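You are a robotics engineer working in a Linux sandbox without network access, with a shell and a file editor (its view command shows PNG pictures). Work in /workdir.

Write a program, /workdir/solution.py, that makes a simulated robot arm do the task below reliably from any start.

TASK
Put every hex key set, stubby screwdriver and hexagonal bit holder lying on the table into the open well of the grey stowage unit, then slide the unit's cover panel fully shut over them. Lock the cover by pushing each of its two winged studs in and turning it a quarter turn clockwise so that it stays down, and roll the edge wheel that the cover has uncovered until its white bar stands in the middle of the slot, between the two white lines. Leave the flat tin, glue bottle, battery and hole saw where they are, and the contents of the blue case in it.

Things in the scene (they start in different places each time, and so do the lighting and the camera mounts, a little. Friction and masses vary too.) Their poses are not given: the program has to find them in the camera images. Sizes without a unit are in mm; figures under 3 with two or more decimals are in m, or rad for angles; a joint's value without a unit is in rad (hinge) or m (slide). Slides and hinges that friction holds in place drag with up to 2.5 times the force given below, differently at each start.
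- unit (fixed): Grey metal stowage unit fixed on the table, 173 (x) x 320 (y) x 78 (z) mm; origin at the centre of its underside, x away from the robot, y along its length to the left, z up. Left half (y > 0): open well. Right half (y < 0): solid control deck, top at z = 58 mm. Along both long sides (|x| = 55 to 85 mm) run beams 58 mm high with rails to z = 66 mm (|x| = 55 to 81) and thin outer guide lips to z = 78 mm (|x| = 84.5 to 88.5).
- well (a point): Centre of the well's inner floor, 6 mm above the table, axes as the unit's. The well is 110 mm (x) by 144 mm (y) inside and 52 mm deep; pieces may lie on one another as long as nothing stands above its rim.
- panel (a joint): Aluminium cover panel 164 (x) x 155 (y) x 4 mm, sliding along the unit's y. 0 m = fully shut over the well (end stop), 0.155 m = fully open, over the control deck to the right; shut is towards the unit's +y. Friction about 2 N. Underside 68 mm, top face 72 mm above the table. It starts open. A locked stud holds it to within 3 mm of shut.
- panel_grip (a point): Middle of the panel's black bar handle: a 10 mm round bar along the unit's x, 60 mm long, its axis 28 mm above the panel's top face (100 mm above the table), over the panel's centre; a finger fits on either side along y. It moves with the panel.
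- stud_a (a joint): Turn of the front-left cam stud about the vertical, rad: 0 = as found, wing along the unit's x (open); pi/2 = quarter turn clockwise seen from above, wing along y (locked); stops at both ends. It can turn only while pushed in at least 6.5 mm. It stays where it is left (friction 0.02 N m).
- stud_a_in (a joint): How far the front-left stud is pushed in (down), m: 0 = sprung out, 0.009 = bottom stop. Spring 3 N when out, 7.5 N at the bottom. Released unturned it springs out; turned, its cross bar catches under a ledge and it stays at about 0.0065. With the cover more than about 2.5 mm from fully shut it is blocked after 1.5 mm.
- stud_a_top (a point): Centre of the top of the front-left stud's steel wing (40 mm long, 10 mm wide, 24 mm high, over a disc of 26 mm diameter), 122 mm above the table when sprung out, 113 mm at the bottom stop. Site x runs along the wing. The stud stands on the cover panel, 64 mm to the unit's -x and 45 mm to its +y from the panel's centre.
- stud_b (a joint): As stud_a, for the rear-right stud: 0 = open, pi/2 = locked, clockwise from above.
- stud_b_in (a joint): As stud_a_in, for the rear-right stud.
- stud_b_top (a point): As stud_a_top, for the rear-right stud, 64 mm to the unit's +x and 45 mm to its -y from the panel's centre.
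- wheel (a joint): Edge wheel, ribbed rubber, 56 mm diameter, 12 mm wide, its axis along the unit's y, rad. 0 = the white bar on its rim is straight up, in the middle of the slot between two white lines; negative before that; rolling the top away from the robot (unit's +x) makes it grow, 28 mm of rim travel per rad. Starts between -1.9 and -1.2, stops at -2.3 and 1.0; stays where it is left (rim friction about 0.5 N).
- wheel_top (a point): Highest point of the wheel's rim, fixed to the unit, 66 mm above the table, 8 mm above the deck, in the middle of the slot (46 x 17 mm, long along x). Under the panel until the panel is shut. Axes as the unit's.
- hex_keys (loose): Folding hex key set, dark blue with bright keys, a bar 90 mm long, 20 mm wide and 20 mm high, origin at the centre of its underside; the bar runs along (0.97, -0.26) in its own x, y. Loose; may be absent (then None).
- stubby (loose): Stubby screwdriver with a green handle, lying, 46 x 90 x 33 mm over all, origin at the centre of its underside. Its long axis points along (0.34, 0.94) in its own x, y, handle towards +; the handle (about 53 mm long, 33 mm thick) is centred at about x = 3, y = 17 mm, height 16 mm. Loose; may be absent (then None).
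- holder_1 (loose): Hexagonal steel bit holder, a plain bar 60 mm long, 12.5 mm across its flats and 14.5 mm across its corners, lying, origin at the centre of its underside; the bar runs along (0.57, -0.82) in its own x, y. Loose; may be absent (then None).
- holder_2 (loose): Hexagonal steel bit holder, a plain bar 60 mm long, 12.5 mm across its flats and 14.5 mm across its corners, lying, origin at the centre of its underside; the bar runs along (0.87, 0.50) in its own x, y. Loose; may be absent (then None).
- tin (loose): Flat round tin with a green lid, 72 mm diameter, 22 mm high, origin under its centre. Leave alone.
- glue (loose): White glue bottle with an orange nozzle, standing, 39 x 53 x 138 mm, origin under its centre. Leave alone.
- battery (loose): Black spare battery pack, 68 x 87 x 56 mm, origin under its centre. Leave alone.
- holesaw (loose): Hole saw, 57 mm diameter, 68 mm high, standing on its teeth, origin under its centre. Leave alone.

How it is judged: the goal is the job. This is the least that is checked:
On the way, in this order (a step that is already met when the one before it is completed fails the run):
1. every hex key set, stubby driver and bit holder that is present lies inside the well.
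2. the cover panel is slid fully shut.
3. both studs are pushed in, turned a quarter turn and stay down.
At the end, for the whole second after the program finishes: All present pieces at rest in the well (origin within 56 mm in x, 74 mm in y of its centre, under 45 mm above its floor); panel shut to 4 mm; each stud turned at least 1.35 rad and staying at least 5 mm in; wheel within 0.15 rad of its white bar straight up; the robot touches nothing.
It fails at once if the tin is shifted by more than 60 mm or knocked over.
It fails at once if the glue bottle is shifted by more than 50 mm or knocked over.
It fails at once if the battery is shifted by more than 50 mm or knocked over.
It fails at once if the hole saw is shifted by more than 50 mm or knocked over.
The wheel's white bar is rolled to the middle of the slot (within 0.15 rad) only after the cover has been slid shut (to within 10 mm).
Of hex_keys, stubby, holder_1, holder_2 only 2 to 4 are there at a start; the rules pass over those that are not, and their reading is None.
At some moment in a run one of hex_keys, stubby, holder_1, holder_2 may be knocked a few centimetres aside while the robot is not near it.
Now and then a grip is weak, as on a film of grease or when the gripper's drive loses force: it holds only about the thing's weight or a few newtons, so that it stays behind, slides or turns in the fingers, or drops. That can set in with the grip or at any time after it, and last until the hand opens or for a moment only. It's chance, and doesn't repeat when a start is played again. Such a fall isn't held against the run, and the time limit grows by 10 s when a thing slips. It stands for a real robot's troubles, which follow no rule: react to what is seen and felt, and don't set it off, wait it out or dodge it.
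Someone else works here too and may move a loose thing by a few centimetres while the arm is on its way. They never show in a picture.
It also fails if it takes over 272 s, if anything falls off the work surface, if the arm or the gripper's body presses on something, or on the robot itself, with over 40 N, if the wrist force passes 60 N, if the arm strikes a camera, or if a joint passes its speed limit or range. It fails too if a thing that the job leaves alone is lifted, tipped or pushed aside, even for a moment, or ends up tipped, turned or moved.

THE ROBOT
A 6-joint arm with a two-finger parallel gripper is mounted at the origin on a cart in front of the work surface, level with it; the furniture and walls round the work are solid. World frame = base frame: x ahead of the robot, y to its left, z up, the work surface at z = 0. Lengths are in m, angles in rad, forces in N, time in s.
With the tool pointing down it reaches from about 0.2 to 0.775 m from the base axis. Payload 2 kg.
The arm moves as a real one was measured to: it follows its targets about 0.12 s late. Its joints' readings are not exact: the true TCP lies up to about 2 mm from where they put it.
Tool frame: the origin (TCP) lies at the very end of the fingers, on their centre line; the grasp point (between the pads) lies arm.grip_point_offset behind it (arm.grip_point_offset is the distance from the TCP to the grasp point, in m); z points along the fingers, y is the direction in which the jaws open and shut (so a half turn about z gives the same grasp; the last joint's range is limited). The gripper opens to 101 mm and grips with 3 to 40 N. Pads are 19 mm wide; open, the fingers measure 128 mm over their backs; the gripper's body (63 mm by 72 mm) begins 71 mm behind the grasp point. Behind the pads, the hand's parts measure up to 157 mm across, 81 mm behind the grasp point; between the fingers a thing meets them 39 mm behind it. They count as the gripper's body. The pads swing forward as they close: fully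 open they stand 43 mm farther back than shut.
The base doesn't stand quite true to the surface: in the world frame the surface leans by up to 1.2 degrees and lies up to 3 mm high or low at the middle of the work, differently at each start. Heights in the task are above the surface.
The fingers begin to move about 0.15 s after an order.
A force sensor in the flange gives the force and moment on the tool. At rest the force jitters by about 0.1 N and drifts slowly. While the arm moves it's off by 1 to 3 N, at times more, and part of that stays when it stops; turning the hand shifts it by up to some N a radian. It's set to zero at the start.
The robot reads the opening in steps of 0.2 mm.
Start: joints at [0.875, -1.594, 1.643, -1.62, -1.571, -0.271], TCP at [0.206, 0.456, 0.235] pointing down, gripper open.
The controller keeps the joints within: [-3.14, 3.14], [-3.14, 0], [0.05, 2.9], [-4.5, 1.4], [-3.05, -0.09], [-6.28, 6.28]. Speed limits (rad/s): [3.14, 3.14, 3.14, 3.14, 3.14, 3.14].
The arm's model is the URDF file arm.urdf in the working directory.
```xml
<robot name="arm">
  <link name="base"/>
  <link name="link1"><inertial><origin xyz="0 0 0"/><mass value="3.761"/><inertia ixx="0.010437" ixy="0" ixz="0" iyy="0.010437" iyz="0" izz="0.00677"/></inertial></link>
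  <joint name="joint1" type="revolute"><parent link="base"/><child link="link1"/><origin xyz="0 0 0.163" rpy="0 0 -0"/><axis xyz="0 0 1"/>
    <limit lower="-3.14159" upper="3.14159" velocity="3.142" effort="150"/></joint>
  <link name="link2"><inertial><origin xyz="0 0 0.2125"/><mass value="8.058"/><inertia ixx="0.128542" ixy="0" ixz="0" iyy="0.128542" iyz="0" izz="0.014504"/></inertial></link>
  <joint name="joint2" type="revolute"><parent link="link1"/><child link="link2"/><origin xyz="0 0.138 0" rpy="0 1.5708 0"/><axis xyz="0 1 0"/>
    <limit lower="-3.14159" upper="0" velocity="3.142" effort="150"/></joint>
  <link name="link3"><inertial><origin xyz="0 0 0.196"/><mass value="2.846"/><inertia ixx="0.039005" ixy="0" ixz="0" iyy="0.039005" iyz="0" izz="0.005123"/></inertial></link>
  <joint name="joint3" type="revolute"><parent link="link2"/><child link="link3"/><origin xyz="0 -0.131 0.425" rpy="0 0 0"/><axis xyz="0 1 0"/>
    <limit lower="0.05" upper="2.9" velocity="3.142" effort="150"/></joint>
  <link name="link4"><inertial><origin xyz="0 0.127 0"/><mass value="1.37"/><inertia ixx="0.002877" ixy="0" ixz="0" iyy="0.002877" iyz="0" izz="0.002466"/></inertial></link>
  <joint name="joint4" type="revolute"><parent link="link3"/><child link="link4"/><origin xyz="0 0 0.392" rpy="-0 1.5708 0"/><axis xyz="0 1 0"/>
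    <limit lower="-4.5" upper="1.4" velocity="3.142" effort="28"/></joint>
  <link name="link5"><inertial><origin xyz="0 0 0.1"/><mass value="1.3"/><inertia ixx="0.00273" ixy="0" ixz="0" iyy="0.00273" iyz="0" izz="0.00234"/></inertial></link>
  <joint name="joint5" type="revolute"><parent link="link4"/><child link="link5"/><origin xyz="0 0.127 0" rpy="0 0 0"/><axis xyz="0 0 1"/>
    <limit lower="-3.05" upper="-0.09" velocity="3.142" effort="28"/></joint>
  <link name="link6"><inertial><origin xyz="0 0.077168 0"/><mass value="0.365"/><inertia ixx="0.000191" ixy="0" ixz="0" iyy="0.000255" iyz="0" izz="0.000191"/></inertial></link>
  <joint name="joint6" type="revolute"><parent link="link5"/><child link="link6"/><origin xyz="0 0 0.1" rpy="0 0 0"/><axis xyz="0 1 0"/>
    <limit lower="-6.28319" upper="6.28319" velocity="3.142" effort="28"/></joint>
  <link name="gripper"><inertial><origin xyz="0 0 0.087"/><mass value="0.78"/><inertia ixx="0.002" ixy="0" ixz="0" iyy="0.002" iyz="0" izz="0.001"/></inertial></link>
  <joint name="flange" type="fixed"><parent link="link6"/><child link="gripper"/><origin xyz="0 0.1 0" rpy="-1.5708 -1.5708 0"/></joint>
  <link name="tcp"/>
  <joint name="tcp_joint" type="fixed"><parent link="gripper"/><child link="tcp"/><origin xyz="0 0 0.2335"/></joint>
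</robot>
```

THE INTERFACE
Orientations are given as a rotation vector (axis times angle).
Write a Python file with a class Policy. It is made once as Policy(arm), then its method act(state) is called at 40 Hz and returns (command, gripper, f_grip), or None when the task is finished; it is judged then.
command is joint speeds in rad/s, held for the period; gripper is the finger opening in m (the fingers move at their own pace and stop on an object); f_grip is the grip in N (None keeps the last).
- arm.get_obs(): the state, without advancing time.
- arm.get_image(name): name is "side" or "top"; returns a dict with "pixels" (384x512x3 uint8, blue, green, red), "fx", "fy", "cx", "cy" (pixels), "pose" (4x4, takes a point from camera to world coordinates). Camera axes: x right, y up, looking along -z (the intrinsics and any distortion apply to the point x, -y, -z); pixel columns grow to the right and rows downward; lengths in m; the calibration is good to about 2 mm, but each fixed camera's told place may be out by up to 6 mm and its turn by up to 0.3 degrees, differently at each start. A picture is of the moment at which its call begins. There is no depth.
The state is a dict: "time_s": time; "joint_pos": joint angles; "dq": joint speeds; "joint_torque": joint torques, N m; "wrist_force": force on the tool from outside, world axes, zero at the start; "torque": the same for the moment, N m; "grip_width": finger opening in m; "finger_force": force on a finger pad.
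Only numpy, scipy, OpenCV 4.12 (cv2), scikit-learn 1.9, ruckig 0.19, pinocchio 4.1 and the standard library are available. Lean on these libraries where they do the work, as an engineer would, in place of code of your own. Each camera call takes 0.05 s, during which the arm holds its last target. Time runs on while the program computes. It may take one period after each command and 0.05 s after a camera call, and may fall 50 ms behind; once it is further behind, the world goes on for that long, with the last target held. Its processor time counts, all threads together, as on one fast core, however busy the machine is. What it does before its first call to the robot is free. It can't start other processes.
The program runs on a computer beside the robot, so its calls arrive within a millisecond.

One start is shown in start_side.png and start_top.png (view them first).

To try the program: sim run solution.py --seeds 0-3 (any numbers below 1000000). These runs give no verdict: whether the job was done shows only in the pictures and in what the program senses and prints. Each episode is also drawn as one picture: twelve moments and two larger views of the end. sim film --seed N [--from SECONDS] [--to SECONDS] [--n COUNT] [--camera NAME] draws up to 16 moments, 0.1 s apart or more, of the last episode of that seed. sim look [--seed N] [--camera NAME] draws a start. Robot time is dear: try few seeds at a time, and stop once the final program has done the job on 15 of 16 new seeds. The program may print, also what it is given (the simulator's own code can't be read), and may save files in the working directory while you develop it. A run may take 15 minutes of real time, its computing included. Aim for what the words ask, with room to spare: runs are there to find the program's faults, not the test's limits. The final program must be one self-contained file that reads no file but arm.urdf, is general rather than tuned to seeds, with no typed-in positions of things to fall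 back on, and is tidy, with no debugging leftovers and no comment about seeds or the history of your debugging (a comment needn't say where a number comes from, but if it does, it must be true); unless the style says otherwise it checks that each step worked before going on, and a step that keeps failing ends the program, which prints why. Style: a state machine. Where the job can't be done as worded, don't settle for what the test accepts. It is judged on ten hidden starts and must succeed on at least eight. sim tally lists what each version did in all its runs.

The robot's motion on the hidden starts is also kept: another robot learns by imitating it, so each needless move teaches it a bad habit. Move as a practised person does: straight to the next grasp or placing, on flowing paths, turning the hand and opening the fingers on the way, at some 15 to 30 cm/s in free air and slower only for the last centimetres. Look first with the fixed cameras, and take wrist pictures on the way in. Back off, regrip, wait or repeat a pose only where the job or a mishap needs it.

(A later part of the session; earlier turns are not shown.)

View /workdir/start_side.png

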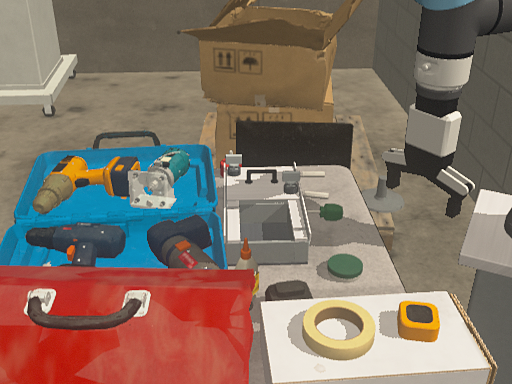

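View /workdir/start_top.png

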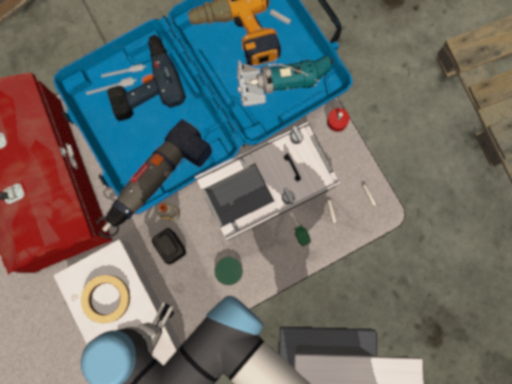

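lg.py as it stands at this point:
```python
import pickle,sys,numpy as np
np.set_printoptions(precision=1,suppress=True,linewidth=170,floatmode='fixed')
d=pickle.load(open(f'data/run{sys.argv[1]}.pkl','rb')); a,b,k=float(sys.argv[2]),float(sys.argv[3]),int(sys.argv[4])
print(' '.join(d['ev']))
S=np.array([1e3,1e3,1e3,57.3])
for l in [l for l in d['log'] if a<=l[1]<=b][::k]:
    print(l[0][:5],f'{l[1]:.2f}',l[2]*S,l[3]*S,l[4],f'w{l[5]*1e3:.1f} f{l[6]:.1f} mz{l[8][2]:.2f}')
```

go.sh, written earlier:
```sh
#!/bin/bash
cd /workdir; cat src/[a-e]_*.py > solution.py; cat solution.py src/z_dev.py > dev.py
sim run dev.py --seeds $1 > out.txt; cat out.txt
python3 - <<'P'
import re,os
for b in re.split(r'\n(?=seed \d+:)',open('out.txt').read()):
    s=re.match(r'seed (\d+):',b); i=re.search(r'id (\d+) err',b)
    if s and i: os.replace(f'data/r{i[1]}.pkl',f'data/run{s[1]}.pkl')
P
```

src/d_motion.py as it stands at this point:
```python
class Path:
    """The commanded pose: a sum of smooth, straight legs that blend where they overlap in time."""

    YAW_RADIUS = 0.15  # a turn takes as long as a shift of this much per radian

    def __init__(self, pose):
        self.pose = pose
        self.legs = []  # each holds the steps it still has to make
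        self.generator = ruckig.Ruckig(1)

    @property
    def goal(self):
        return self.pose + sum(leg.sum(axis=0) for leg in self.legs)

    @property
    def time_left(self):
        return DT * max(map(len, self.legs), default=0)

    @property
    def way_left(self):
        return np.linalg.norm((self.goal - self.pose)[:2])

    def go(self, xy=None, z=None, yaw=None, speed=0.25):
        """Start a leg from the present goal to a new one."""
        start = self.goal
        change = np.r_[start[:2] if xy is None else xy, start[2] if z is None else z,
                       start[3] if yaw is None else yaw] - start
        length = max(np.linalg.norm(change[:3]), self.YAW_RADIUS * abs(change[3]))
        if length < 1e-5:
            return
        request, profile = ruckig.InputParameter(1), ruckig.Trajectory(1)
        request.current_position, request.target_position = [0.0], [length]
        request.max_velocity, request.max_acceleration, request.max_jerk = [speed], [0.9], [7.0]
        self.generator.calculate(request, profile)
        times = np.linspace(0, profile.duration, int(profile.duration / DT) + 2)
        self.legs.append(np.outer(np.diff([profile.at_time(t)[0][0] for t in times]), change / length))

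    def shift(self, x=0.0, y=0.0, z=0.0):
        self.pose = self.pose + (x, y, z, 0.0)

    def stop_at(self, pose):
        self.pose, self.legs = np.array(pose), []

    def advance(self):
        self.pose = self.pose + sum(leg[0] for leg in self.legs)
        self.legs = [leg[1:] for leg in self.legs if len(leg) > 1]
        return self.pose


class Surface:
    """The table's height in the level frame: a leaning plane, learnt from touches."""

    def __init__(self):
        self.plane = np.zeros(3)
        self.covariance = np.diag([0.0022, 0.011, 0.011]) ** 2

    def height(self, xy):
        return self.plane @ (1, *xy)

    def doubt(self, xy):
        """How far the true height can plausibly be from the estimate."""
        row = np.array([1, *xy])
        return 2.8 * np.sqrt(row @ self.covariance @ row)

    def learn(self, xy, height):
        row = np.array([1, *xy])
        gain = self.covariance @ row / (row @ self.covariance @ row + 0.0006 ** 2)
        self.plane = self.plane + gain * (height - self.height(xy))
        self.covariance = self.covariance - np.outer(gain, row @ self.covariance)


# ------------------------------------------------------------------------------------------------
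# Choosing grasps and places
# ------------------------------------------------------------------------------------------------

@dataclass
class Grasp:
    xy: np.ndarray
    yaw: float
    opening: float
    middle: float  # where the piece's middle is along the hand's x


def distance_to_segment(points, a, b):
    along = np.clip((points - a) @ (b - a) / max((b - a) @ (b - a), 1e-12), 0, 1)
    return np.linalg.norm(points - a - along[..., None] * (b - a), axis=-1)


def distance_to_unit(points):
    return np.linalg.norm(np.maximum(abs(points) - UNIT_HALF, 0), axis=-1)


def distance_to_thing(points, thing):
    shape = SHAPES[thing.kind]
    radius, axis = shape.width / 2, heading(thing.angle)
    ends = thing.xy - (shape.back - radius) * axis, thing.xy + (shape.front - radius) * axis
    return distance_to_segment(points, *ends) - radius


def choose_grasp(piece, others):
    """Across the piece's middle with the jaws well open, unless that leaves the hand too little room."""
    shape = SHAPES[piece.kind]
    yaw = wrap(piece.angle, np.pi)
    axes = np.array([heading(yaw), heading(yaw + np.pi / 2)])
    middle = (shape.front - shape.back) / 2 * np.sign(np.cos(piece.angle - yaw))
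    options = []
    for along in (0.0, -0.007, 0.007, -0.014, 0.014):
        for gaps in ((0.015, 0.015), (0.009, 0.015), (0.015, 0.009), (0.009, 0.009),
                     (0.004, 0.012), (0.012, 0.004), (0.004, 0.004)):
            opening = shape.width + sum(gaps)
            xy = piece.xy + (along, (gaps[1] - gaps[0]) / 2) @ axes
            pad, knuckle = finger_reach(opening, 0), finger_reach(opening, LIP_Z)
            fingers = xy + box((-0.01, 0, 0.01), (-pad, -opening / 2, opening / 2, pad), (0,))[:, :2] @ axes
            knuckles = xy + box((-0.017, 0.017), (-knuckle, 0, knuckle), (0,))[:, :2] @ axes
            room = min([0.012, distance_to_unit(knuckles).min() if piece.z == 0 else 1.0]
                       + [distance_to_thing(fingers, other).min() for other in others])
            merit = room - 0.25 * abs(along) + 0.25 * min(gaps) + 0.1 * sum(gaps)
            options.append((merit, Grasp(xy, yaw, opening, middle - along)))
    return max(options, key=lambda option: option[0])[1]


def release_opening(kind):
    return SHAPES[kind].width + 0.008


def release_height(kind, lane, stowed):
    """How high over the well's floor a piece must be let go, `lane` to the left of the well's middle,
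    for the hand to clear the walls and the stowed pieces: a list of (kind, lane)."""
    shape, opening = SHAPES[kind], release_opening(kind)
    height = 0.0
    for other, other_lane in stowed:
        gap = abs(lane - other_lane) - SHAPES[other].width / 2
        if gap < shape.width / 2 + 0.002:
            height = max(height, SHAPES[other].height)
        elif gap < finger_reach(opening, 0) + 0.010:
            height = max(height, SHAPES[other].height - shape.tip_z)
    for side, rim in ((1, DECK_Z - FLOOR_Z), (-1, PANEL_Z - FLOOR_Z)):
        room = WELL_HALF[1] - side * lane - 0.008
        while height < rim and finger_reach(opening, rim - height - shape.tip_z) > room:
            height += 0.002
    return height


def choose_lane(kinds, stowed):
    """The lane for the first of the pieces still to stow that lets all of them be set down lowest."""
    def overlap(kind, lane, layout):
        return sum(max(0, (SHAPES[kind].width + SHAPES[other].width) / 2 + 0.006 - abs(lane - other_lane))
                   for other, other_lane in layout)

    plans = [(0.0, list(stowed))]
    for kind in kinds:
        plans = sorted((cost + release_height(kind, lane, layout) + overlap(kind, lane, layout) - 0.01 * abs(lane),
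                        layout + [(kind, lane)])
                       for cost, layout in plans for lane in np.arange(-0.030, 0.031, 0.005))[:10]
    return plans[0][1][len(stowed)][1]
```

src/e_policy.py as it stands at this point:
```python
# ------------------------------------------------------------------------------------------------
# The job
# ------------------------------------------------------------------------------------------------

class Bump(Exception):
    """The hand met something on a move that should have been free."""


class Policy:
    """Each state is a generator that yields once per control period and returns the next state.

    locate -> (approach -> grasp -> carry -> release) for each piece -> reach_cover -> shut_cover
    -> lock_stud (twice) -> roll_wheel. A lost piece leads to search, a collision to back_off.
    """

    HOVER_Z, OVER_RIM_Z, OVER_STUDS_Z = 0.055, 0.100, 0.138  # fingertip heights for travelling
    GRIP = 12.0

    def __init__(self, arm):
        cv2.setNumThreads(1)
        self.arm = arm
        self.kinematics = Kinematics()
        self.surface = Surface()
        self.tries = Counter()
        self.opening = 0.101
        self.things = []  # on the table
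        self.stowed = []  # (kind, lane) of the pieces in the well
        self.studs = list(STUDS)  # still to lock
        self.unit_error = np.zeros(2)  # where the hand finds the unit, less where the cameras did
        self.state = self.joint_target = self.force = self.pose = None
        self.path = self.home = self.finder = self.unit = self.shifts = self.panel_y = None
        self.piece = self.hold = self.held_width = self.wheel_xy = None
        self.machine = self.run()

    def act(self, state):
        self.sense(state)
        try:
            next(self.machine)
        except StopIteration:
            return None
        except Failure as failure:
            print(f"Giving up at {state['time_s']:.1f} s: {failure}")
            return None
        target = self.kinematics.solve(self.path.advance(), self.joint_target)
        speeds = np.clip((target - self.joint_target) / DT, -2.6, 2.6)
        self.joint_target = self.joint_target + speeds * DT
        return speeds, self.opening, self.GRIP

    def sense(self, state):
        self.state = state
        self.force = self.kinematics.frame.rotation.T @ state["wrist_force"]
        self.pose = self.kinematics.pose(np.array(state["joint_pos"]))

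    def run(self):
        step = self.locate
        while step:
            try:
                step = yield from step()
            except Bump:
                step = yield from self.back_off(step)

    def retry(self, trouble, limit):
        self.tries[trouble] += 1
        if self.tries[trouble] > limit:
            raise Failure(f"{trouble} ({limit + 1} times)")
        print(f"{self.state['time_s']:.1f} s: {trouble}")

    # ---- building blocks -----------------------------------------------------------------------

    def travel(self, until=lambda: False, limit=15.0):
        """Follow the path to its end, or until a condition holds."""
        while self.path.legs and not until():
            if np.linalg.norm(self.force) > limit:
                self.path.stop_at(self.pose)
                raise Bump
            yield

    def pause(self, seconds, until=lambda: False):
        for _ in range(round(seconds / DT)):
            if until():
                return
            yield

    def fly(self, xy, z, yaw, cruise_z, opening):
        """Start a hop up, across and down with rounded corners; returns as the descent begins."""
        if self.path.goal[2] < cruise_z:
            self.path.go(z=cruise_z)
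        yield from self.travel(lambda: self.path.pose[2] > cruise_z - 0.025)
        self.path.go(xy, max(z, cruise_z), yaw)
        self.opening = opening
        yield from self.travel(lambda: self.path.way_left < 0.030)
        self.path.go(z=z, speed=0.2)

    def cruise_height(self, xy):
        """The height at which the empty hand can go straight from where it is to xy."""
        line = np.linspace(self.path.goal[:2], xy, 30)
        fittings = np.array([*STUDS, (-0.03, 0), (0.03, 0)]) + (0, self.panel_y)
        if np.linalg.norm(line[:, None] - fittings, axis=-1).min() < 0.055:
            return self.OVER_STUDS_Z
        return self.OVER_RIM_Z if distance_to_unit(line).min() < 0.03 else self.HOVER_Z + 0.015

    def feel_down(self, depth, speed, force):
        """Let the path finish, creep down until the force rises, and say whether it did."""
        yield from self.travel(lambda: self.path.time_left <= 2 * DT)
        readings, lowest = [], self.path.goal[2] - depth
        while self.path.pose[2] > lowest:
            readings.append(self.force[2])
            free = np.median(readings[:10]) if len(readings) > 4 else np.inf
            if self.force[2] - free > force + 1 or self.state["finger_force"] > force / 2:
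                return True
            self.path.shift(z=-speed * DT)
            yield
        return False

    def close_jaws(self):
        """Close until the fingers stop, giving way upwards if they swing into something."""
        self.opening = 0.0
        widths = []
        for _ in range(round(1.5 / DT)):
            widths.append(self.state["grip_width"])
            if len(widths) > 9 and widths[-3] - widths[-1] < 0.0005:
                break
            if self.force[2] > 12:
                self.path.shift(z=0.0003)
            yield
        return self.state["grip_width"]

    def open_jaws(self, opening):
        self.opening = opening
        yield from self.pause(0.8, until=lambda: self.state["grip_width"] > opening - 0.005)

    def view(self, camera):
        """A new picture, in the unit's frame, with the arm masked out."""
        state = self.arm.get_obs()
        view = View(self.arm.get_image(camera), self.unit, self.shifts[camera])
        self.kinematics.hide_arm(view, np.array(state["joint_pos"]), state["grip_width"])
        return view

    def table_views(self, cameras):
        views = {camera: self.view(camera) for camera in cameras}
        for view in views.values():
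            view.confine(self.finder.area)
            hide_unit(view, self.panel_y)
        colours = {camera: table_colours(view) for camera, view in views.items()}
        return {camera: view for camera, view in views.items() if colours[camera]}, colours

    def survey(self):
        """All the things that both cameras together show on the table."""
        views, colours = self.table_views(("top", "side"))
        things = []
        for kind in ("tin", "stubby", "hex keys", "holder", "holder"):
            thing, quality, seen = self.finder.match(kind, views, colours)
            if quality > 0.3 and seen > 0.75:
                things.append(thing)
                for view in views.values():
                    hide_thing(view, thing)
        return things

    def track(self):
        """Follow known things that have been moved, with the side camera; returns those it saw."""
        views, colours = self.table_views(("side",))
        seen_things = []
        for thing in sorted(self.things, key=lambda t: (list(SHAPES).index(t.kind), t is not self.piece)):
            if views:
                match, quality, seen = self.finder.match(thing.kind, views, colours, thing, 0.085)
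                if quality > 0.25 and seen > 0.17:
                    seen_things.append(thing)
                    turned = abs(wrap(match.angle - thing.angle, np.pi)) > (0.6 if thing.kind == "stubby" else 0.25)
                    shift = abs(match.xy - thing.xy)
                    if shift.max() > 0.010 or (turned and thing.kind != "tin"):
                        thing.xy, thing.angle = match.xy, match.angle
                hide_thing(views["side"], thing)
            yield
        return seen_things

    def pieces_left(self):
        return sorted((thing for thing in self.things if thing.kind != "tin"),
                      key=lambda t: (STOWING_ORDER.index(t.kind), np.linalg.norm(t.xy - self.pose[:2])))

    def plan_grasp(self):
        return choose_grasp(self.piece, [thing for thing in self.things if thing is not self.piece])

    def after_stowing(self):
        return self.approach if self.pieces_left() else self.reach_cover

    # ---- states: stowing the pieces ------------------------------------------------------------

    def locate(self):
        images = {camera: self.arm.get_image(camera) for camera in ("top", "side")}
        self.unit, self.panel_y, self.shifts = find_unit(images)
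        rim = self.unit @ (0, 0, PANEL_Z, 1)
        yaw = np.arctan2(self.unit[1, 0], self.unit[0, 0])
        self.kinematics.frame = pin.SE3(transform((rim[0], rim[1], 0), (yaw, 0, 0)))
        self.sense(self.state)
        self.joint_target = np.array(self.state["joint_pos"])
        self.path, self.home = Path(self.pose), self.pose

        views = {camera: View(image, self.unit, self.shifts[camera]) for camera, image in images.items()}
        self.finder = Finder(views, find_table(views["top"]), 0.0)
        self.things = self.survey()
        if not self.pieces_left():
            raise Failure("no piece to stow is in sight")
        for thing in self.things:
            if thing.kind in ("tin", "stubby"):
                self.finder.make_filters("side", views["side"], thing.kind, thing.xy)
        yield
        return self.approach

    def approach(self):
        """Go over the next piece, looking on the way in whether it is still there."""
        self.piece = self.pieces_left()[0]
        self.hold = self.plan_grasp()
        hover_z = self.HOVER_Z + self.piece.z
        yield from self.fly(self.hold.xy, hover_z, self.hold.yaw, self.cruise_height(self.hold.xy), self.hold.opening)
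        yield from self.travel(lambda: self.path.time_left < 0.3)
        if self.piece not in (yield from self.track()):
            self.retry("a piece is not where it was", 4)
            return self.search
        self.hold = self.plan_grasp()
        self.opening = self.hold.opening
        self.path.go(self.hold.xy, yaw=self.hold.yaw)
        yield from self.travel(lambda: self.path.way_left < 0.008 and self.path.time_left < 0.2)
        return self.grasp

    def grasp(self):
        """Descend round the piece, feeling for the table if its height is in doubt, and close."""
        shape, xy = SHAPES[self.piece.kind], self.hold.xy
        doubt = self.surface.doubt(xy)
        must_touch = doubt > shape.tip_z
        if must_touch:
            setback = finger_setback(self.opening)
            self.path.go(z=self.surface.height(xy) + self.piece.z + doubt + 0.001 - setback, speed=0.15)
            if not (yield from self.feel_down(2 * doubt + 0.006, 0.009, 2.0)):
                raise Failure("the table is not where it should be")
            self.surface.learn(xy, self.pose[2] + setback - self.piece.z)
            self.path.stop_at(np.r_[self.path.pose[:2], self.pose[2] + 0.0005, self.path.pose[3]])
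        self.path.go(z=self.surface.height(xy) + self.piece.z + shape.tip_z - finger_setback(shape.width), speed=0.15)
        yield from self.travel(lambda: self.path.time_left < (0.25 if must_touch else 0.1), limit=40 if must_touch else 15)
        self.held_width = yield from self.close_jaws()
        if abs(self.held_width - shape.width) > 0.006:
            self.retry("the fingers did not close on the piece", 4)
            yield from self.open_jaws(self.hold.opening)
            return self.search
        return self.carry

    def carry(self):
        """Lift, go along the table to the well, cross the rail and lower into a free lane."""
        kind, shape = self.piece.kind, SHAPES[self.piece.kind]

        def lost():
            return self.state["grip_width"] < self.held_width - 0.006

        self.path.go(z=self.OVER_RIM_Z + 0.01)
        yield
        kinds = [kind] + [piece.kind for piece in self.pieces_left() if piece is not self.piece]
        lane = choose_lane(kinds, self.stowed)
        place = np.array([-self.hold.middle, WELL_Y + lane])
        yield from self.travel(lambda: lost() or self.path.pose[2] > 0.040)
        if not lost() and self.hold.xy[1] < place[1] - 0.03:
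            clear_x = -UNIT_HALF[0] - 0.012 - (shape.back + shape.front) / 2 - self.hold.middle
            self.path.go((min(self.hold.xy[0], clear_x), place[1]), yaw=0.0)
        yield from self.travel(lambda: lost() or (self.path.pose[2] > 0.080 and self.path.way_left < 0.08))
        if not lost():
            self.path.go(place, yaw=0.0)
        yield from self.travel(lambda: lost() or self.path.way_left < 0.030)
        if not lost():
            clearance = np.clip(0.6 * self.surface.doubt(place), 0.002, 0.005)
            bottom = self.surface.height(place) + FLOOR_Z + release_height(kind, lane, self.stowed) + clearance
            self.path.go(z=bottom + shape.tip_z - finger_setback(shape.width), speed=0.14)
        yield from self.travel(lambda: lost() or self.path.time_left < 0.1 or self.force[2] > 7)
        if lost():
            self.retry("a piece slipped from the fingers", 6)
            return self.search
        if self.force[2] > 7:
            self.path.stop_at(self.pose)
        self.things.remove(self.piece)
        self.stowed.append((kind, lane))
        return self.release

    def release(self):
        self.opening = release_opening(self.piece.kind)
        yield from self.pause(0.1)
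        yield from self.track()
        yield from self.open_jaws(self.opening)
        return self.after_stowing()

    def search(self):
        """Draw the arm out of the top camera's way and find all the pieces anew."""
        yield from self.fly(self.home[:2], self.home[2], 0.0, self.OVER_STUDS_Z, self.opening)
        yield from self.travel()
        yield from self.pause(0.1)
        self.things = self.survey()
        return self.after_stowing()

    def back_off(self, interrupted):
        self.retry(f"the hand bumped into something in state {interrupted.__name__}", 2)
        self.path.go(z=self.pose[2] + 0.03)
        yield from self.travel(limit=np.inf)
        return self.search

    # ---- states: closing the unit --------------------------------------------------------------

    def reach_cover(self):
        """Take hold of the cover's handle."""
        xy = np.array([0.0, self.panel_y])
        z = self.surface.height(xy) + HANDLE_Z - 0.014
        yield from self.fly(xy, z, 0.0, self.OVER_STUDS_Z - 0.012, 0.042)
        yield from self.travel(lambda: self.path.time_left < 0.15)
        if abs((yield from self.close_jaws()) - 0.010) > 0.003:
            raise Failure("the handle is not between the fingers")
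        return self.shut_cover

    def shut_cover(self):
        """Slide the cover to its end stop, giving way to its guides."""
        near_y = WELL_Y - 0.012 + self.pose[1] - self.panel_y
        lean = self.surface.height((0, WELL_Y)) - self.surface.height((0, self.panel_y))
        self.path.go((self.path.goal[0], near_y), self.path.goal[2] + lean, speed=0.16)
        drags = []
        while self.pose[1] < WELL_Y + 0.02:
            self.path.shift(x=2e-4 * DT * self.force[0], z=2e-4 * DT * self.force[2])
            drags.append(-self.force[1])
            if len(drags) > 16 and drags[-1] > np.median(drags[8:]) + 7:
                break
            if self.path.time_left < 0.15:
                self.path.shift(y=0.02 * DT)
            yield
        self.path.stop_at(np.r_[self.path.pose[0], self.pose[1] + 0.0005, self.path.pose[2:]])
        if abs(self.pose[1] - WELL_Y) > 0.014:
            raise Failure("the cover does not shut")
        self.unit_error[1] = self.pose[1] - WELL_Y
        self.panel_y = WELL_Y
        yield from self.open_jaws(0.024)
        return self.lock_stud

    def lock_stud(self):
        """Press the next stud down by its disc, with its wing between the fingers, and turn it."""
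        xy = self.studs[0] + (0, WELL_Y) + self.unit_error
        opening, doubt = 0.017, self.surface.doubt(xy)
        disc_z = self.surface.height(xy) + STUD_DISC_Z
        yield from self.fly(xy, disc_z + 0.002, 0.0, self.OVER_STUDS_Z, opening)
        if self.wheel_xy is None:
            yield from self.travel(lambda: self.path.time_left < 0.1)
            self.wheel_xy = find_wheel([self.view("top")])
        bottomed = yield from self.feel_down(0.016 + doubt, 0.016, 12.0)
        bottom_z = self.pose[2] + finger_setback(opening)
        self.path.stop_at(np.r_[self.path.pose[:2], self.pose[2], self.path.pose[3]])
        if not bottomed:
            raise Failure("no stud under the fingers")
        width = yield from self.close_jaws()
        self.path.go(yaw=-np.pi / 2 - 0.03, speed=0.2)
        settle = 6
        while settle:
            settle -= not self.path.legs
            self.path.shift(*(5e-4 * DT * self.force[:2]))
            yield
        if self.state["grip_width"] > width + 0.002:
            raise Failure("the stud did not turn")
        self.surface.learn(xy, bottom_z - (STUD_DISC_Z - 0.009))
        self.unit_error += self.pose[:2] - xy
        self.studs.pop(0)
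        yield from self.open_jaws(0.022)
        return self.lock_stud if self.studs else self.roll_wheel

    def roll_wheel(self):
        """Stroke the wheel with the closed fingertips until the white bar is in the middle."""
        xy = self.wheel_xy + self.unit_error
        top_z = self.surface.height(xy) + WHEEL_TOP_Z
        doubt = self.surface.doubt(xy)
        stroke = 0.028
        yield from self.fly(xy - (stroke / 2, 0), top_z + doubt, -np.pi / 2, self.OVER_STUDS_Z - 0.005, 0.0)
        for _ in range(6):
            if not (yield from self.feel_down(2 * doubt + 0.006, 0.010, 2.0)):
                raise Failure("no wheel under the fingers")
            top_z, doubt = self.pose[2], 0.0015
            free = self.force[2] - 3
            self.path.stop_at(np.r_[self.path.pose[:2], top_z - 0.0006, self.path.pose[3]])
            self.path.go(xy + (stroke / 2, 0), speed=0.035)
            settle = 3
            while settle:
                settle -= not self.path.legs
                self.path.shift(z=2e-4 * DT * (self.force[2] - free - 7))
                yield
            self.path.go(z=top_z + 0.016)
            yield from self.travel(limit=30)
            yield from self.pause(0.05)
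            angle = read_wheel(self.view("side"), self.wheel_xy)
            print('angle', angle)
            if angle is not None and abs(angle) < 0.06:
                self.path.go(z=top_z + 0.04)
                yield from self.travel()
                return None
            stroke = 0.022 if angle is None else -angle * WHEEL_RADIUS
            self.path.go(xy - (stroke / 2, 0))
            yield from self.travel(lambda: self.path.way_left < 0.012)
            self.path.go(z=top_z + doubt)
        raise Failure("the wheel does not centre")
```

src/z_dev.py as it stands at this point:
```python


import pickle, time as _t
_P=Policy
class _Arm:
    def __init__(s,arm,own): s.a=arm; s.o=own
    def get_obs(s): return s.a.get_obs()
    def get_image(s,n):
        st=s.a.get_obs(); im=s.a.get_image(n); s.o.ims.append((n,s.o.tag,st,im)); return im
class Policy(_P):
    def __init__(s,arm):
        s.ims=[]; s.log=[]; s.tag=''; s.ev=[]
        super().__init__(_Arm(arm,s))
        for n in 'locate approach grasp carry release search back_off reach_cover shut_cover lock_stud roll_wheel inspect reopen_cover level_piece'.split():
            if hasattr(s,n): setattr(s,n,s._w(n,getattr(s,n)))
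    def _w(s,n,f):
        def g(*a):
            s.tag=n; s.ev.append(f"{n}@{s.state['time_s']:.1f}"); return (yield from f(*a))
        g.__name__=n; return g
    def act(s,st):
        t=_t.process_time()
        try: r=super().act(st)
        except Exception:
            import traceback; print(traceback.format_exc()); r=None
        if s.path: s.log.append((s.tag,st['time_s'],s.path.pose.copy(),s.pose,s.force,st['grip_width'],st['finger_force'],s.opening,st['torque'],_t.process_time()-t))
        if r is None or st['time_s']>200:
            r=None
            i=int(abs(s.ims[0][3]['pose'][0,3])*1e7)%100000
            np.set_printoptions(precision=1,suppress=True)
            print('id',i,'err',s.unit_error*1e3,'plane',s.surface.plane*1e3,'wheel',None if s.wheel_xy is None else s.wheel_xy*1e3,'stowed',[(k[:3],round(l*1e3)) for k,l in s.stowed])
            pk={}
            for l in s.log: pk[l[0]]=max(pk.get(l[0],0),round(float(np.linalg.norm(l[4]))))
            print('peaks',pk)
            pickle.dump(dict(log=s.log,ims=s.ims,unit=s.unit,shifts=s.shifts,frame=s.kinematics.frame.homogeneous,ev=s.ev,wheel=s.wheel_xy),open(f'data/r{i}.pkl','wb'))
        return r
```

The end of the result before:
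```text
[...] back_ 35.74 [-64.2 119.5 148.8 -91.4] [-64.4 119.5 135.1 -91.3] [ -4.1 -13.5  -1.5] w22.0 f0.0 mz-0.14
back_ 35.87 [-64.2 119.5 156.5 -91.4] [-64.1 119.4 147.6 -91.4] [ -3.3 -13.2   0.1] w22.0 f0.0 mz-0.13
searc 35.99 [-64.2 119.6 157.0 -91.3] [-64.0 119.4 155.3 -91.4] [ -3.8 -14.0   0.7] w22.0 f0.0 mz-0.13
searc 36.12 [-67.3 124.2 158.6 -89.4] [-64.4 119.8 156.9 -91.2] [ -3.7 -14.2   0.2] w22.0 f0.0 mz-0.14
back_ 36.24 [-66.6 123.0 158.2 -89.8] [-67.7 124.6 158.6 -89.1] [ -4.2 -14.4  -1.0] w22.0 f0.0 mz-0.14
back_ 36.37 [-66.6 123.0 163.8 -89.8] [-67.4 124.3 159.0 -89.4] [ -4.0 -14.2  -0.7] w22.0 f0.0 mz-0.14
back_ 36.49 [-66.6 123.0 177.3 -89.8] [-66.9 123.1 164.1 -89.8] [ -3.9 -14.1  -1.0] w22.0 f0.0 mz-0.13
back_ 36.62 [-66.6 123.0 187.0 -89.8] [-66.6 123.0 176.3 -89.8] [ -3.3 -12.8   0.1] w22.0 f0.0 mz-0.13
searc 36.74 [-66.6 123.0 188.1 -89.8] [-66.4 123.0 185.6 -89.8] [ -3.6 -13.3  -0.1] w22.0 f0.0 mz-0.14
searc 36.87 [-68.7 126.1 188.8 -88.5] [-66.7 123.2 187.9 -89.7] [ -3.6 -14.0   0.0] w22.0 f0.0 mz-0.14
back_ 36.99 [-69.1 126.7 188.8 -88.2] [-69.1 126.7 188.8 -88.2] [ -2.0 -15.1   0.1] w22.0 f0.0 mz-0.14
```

```bash
cd /workdir; python3 - <<'E'
s=open('src/d_motion.py').read()
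s=s.replace('''class Surface:
''','''class Estimate:
    """A Kalman filter for quantities that measurements depend on linearly."""

    def __init__(self, spreads):
        self.values = np.zeros(len(spreads))
        self.covariance = np.diag(np.square(spreads))

    def update(self, rows, measured, noise):
        rows = np.atleast_2d(rows)
        spread = rows @ self.covariance @ rows.T + noise ** 2 * np.eye(len(rows))
        gain = self.covariance @ rows.T @ np.linalg.inv(spread)
        self.values = self.values + gain @ (measured - rows @ self.values)
        self.covariance = self.covariance - gain @ rows @ self.covariance


class ForceBias(Estimate):
    """What the force sensor reads in free air: a drifting part, and one that turns with the hand."""

    def __init__(self):
        super().__init__([0.3, 0.3, 0.3, 8.0, 8.0, 1.0])
        self.start_yaw = None

    def rows(self, yaw):
        if self.start_yaw is None:
            self.start_yaw = yaw
        cos, sin = heading(yaw - self.start_yaw)
        return np.hstack([np.eye(3), [[cos - 1, -sin, 0], [sin, cos - 1, 0], [0, 0, yaw - self.start_yaw]]])

    def at(self, yaw):
        return self.rows(yaw) @ self.values

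    def learn(self, yaw, force):
        self.covariance += np.diag([1, 1, 1, 0, 0, 0]) * 0.03 ** 2
        self.update(self.rows(yaw), force, 1.5)


class Surface(Estimate):
''')
a=s.index('        self.plane = np.zeros(3)'); b=s.index('# -----',a)
s=s[:a]+'''        super().__init__([0.0024, 0.011, 0.011])

    def height(self, xy):
        return self.values @ (1, *xy)

    def doubt(self, xy):
        """How far the true height can plausibly be from the estimate."""
        row = np.array([1, *xy])
        return 2.8 * np.sqrt(row @ self.covariance @ row)

    def learn(self, xy, height):
        self.update((1, *xy), height, 0.0006)


'''+s[b:]
open('src/d_motion.py','w').write(s)
s=open('src/e_policy.py').read()
s=s.replace('''        self.force = self.kinematics.frame.rotation.T @ state["wrist_force"]
        self.pose = self.kinematics.pose(np.array(state["joint_pos"]))
''','''        self.pose = self.kinematics.pose(np.array(state["joint_pos"]))
        self.force = self.kinematics.frame.rotation.T @ state["wrist_force"] - self.bias.at(self.pose[3])
''')
s=s.replace("        self.tries = Counter()\n","        self.bias = ForceBias()\n        self.tries = Counter()\n")
s=s.replace("        self.sense(self.state)\n","        self.bias = ForceBias()\n        self.sense(self.state)\n")
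s=s.replace('''                raise Bump
''','''                raise Bump
            if self.pose[2] > self.HOVER_Z and np.linalg.norm(self.force) < 5:
                self.bias.learn(self.pose[3], self.force + self.bias.at(self.pose[3]))
''')
a=s.index('        readings, lowest'); b=s.index('                return True',a)
s=s[:a]+'''        lowest = self.path.goal[2] - depth
        while self.path.pose[2] > lowest:
            if self.force[2] > force:
'''+s[b:]
s=s.replace("0.009, 2.0","0.009, 3.5").replace("0.010, 2.0","0.010, 3.5").replace("            free = self.force[2] - 3\n","").replace(" - free - 7"," - 7")
open('src/e_policy.py','w').write(s)
s=open('src/z_dev.py').read().replace("s.surface.plane","s.surface.values").replace("print('peaks',pk)","print('peaks',pk,'bias',s.bias.values)")
open('src/z_dev.py','w').write(s)
E
./go.sh 1-2; python3 lg.py 2 0 0 1
```

```text
seed 1: ran (48.08 s, 0.38 s of it while the program computed)
  peaks (forces smoothed over 0.04 s; joint_speed as a share of its limit): {'wrist_N': 20.97, 'joint_speed': 0.56}; upsets: ['stubby knocked at 40.1 s']
  printed:
    17.3 s: a piece slipped from the fingers
    angle -0.16759555542940346
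    angle -0.6041156695005705
    angle -0.025420250975641105
    id 25407 err [ 2.1 -3.7] plane [ 2.3 -5.2  7.9] wheel [ -2. -79.] stowed [('hol', -25), ('hex', -5), ('stu', 25)]
    peaks {'locate': 0, 'approach': 3, 'grasp': 20, 'carry': 4, 'release': 1, 'search': 3, 'reach_cover': 12, 'shut_cover': 16, 'lock_stud': 24, 'roll_wheel': 11} bias [ 0.6 -0.1  0.7  0.7 -5.7  0.3]
seed 2: ran (44.59 s, 0.42 s of it while the program computed)
  peaks (forces smoothed over 0.04 s; joint_speed as a share of its limit): {'wrist_N': 43.37, 'joint_speed': 0.56}
  printed:
    26.6 s: the hand bumped into something in state lock_stud
    angle -0.6237816124726144
    angle -0.0050370283477506415
    id 8921 err [-5.3 -5.2] plane [ 2.3 16.2 10.2] wheel [ -0.5 -81.5] stowed [('hol', -25), ('hol', 25)]
    peaks {'locate': 0, 'approach': 4, 'grasp': 14, 'carry': 3, 'release': 2, 'reach_cover': 21, 'shut_cover': 33, 'lock_stud': 20, 'back_off': 54, 'search': 3, 'roll_wheel': 9} bias [-0.1 -0.4  0.2  1.  -1.8  0.1]
seed 1 drawn, picture: /workdir/pics/film_26_1.png
seed 2 drawn, picture: /workdir/pics/film_26_2.png
2 run
locate@0.0 approach@0.5 grasp@1.9 carry@4.2 release@6.4 approach@6.6 grasp@9.5 carry@12.5 release@16.0 reach_cover@16.2 shut_cover@18.5 lock_stud@20.5 lock_stud@24.8 back_off@26.6 search@27.1 reach_cover@29.3 shut_cover@31.9 lock_stud@32.8 roll_wheel@37.1
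locat 0.00 [-208.3  333.0  235.0   33.1] [-208.3  333.0  235.0   33.1] [0.0 0.0 0.0] w100.8 f0.0 mz0.00
```

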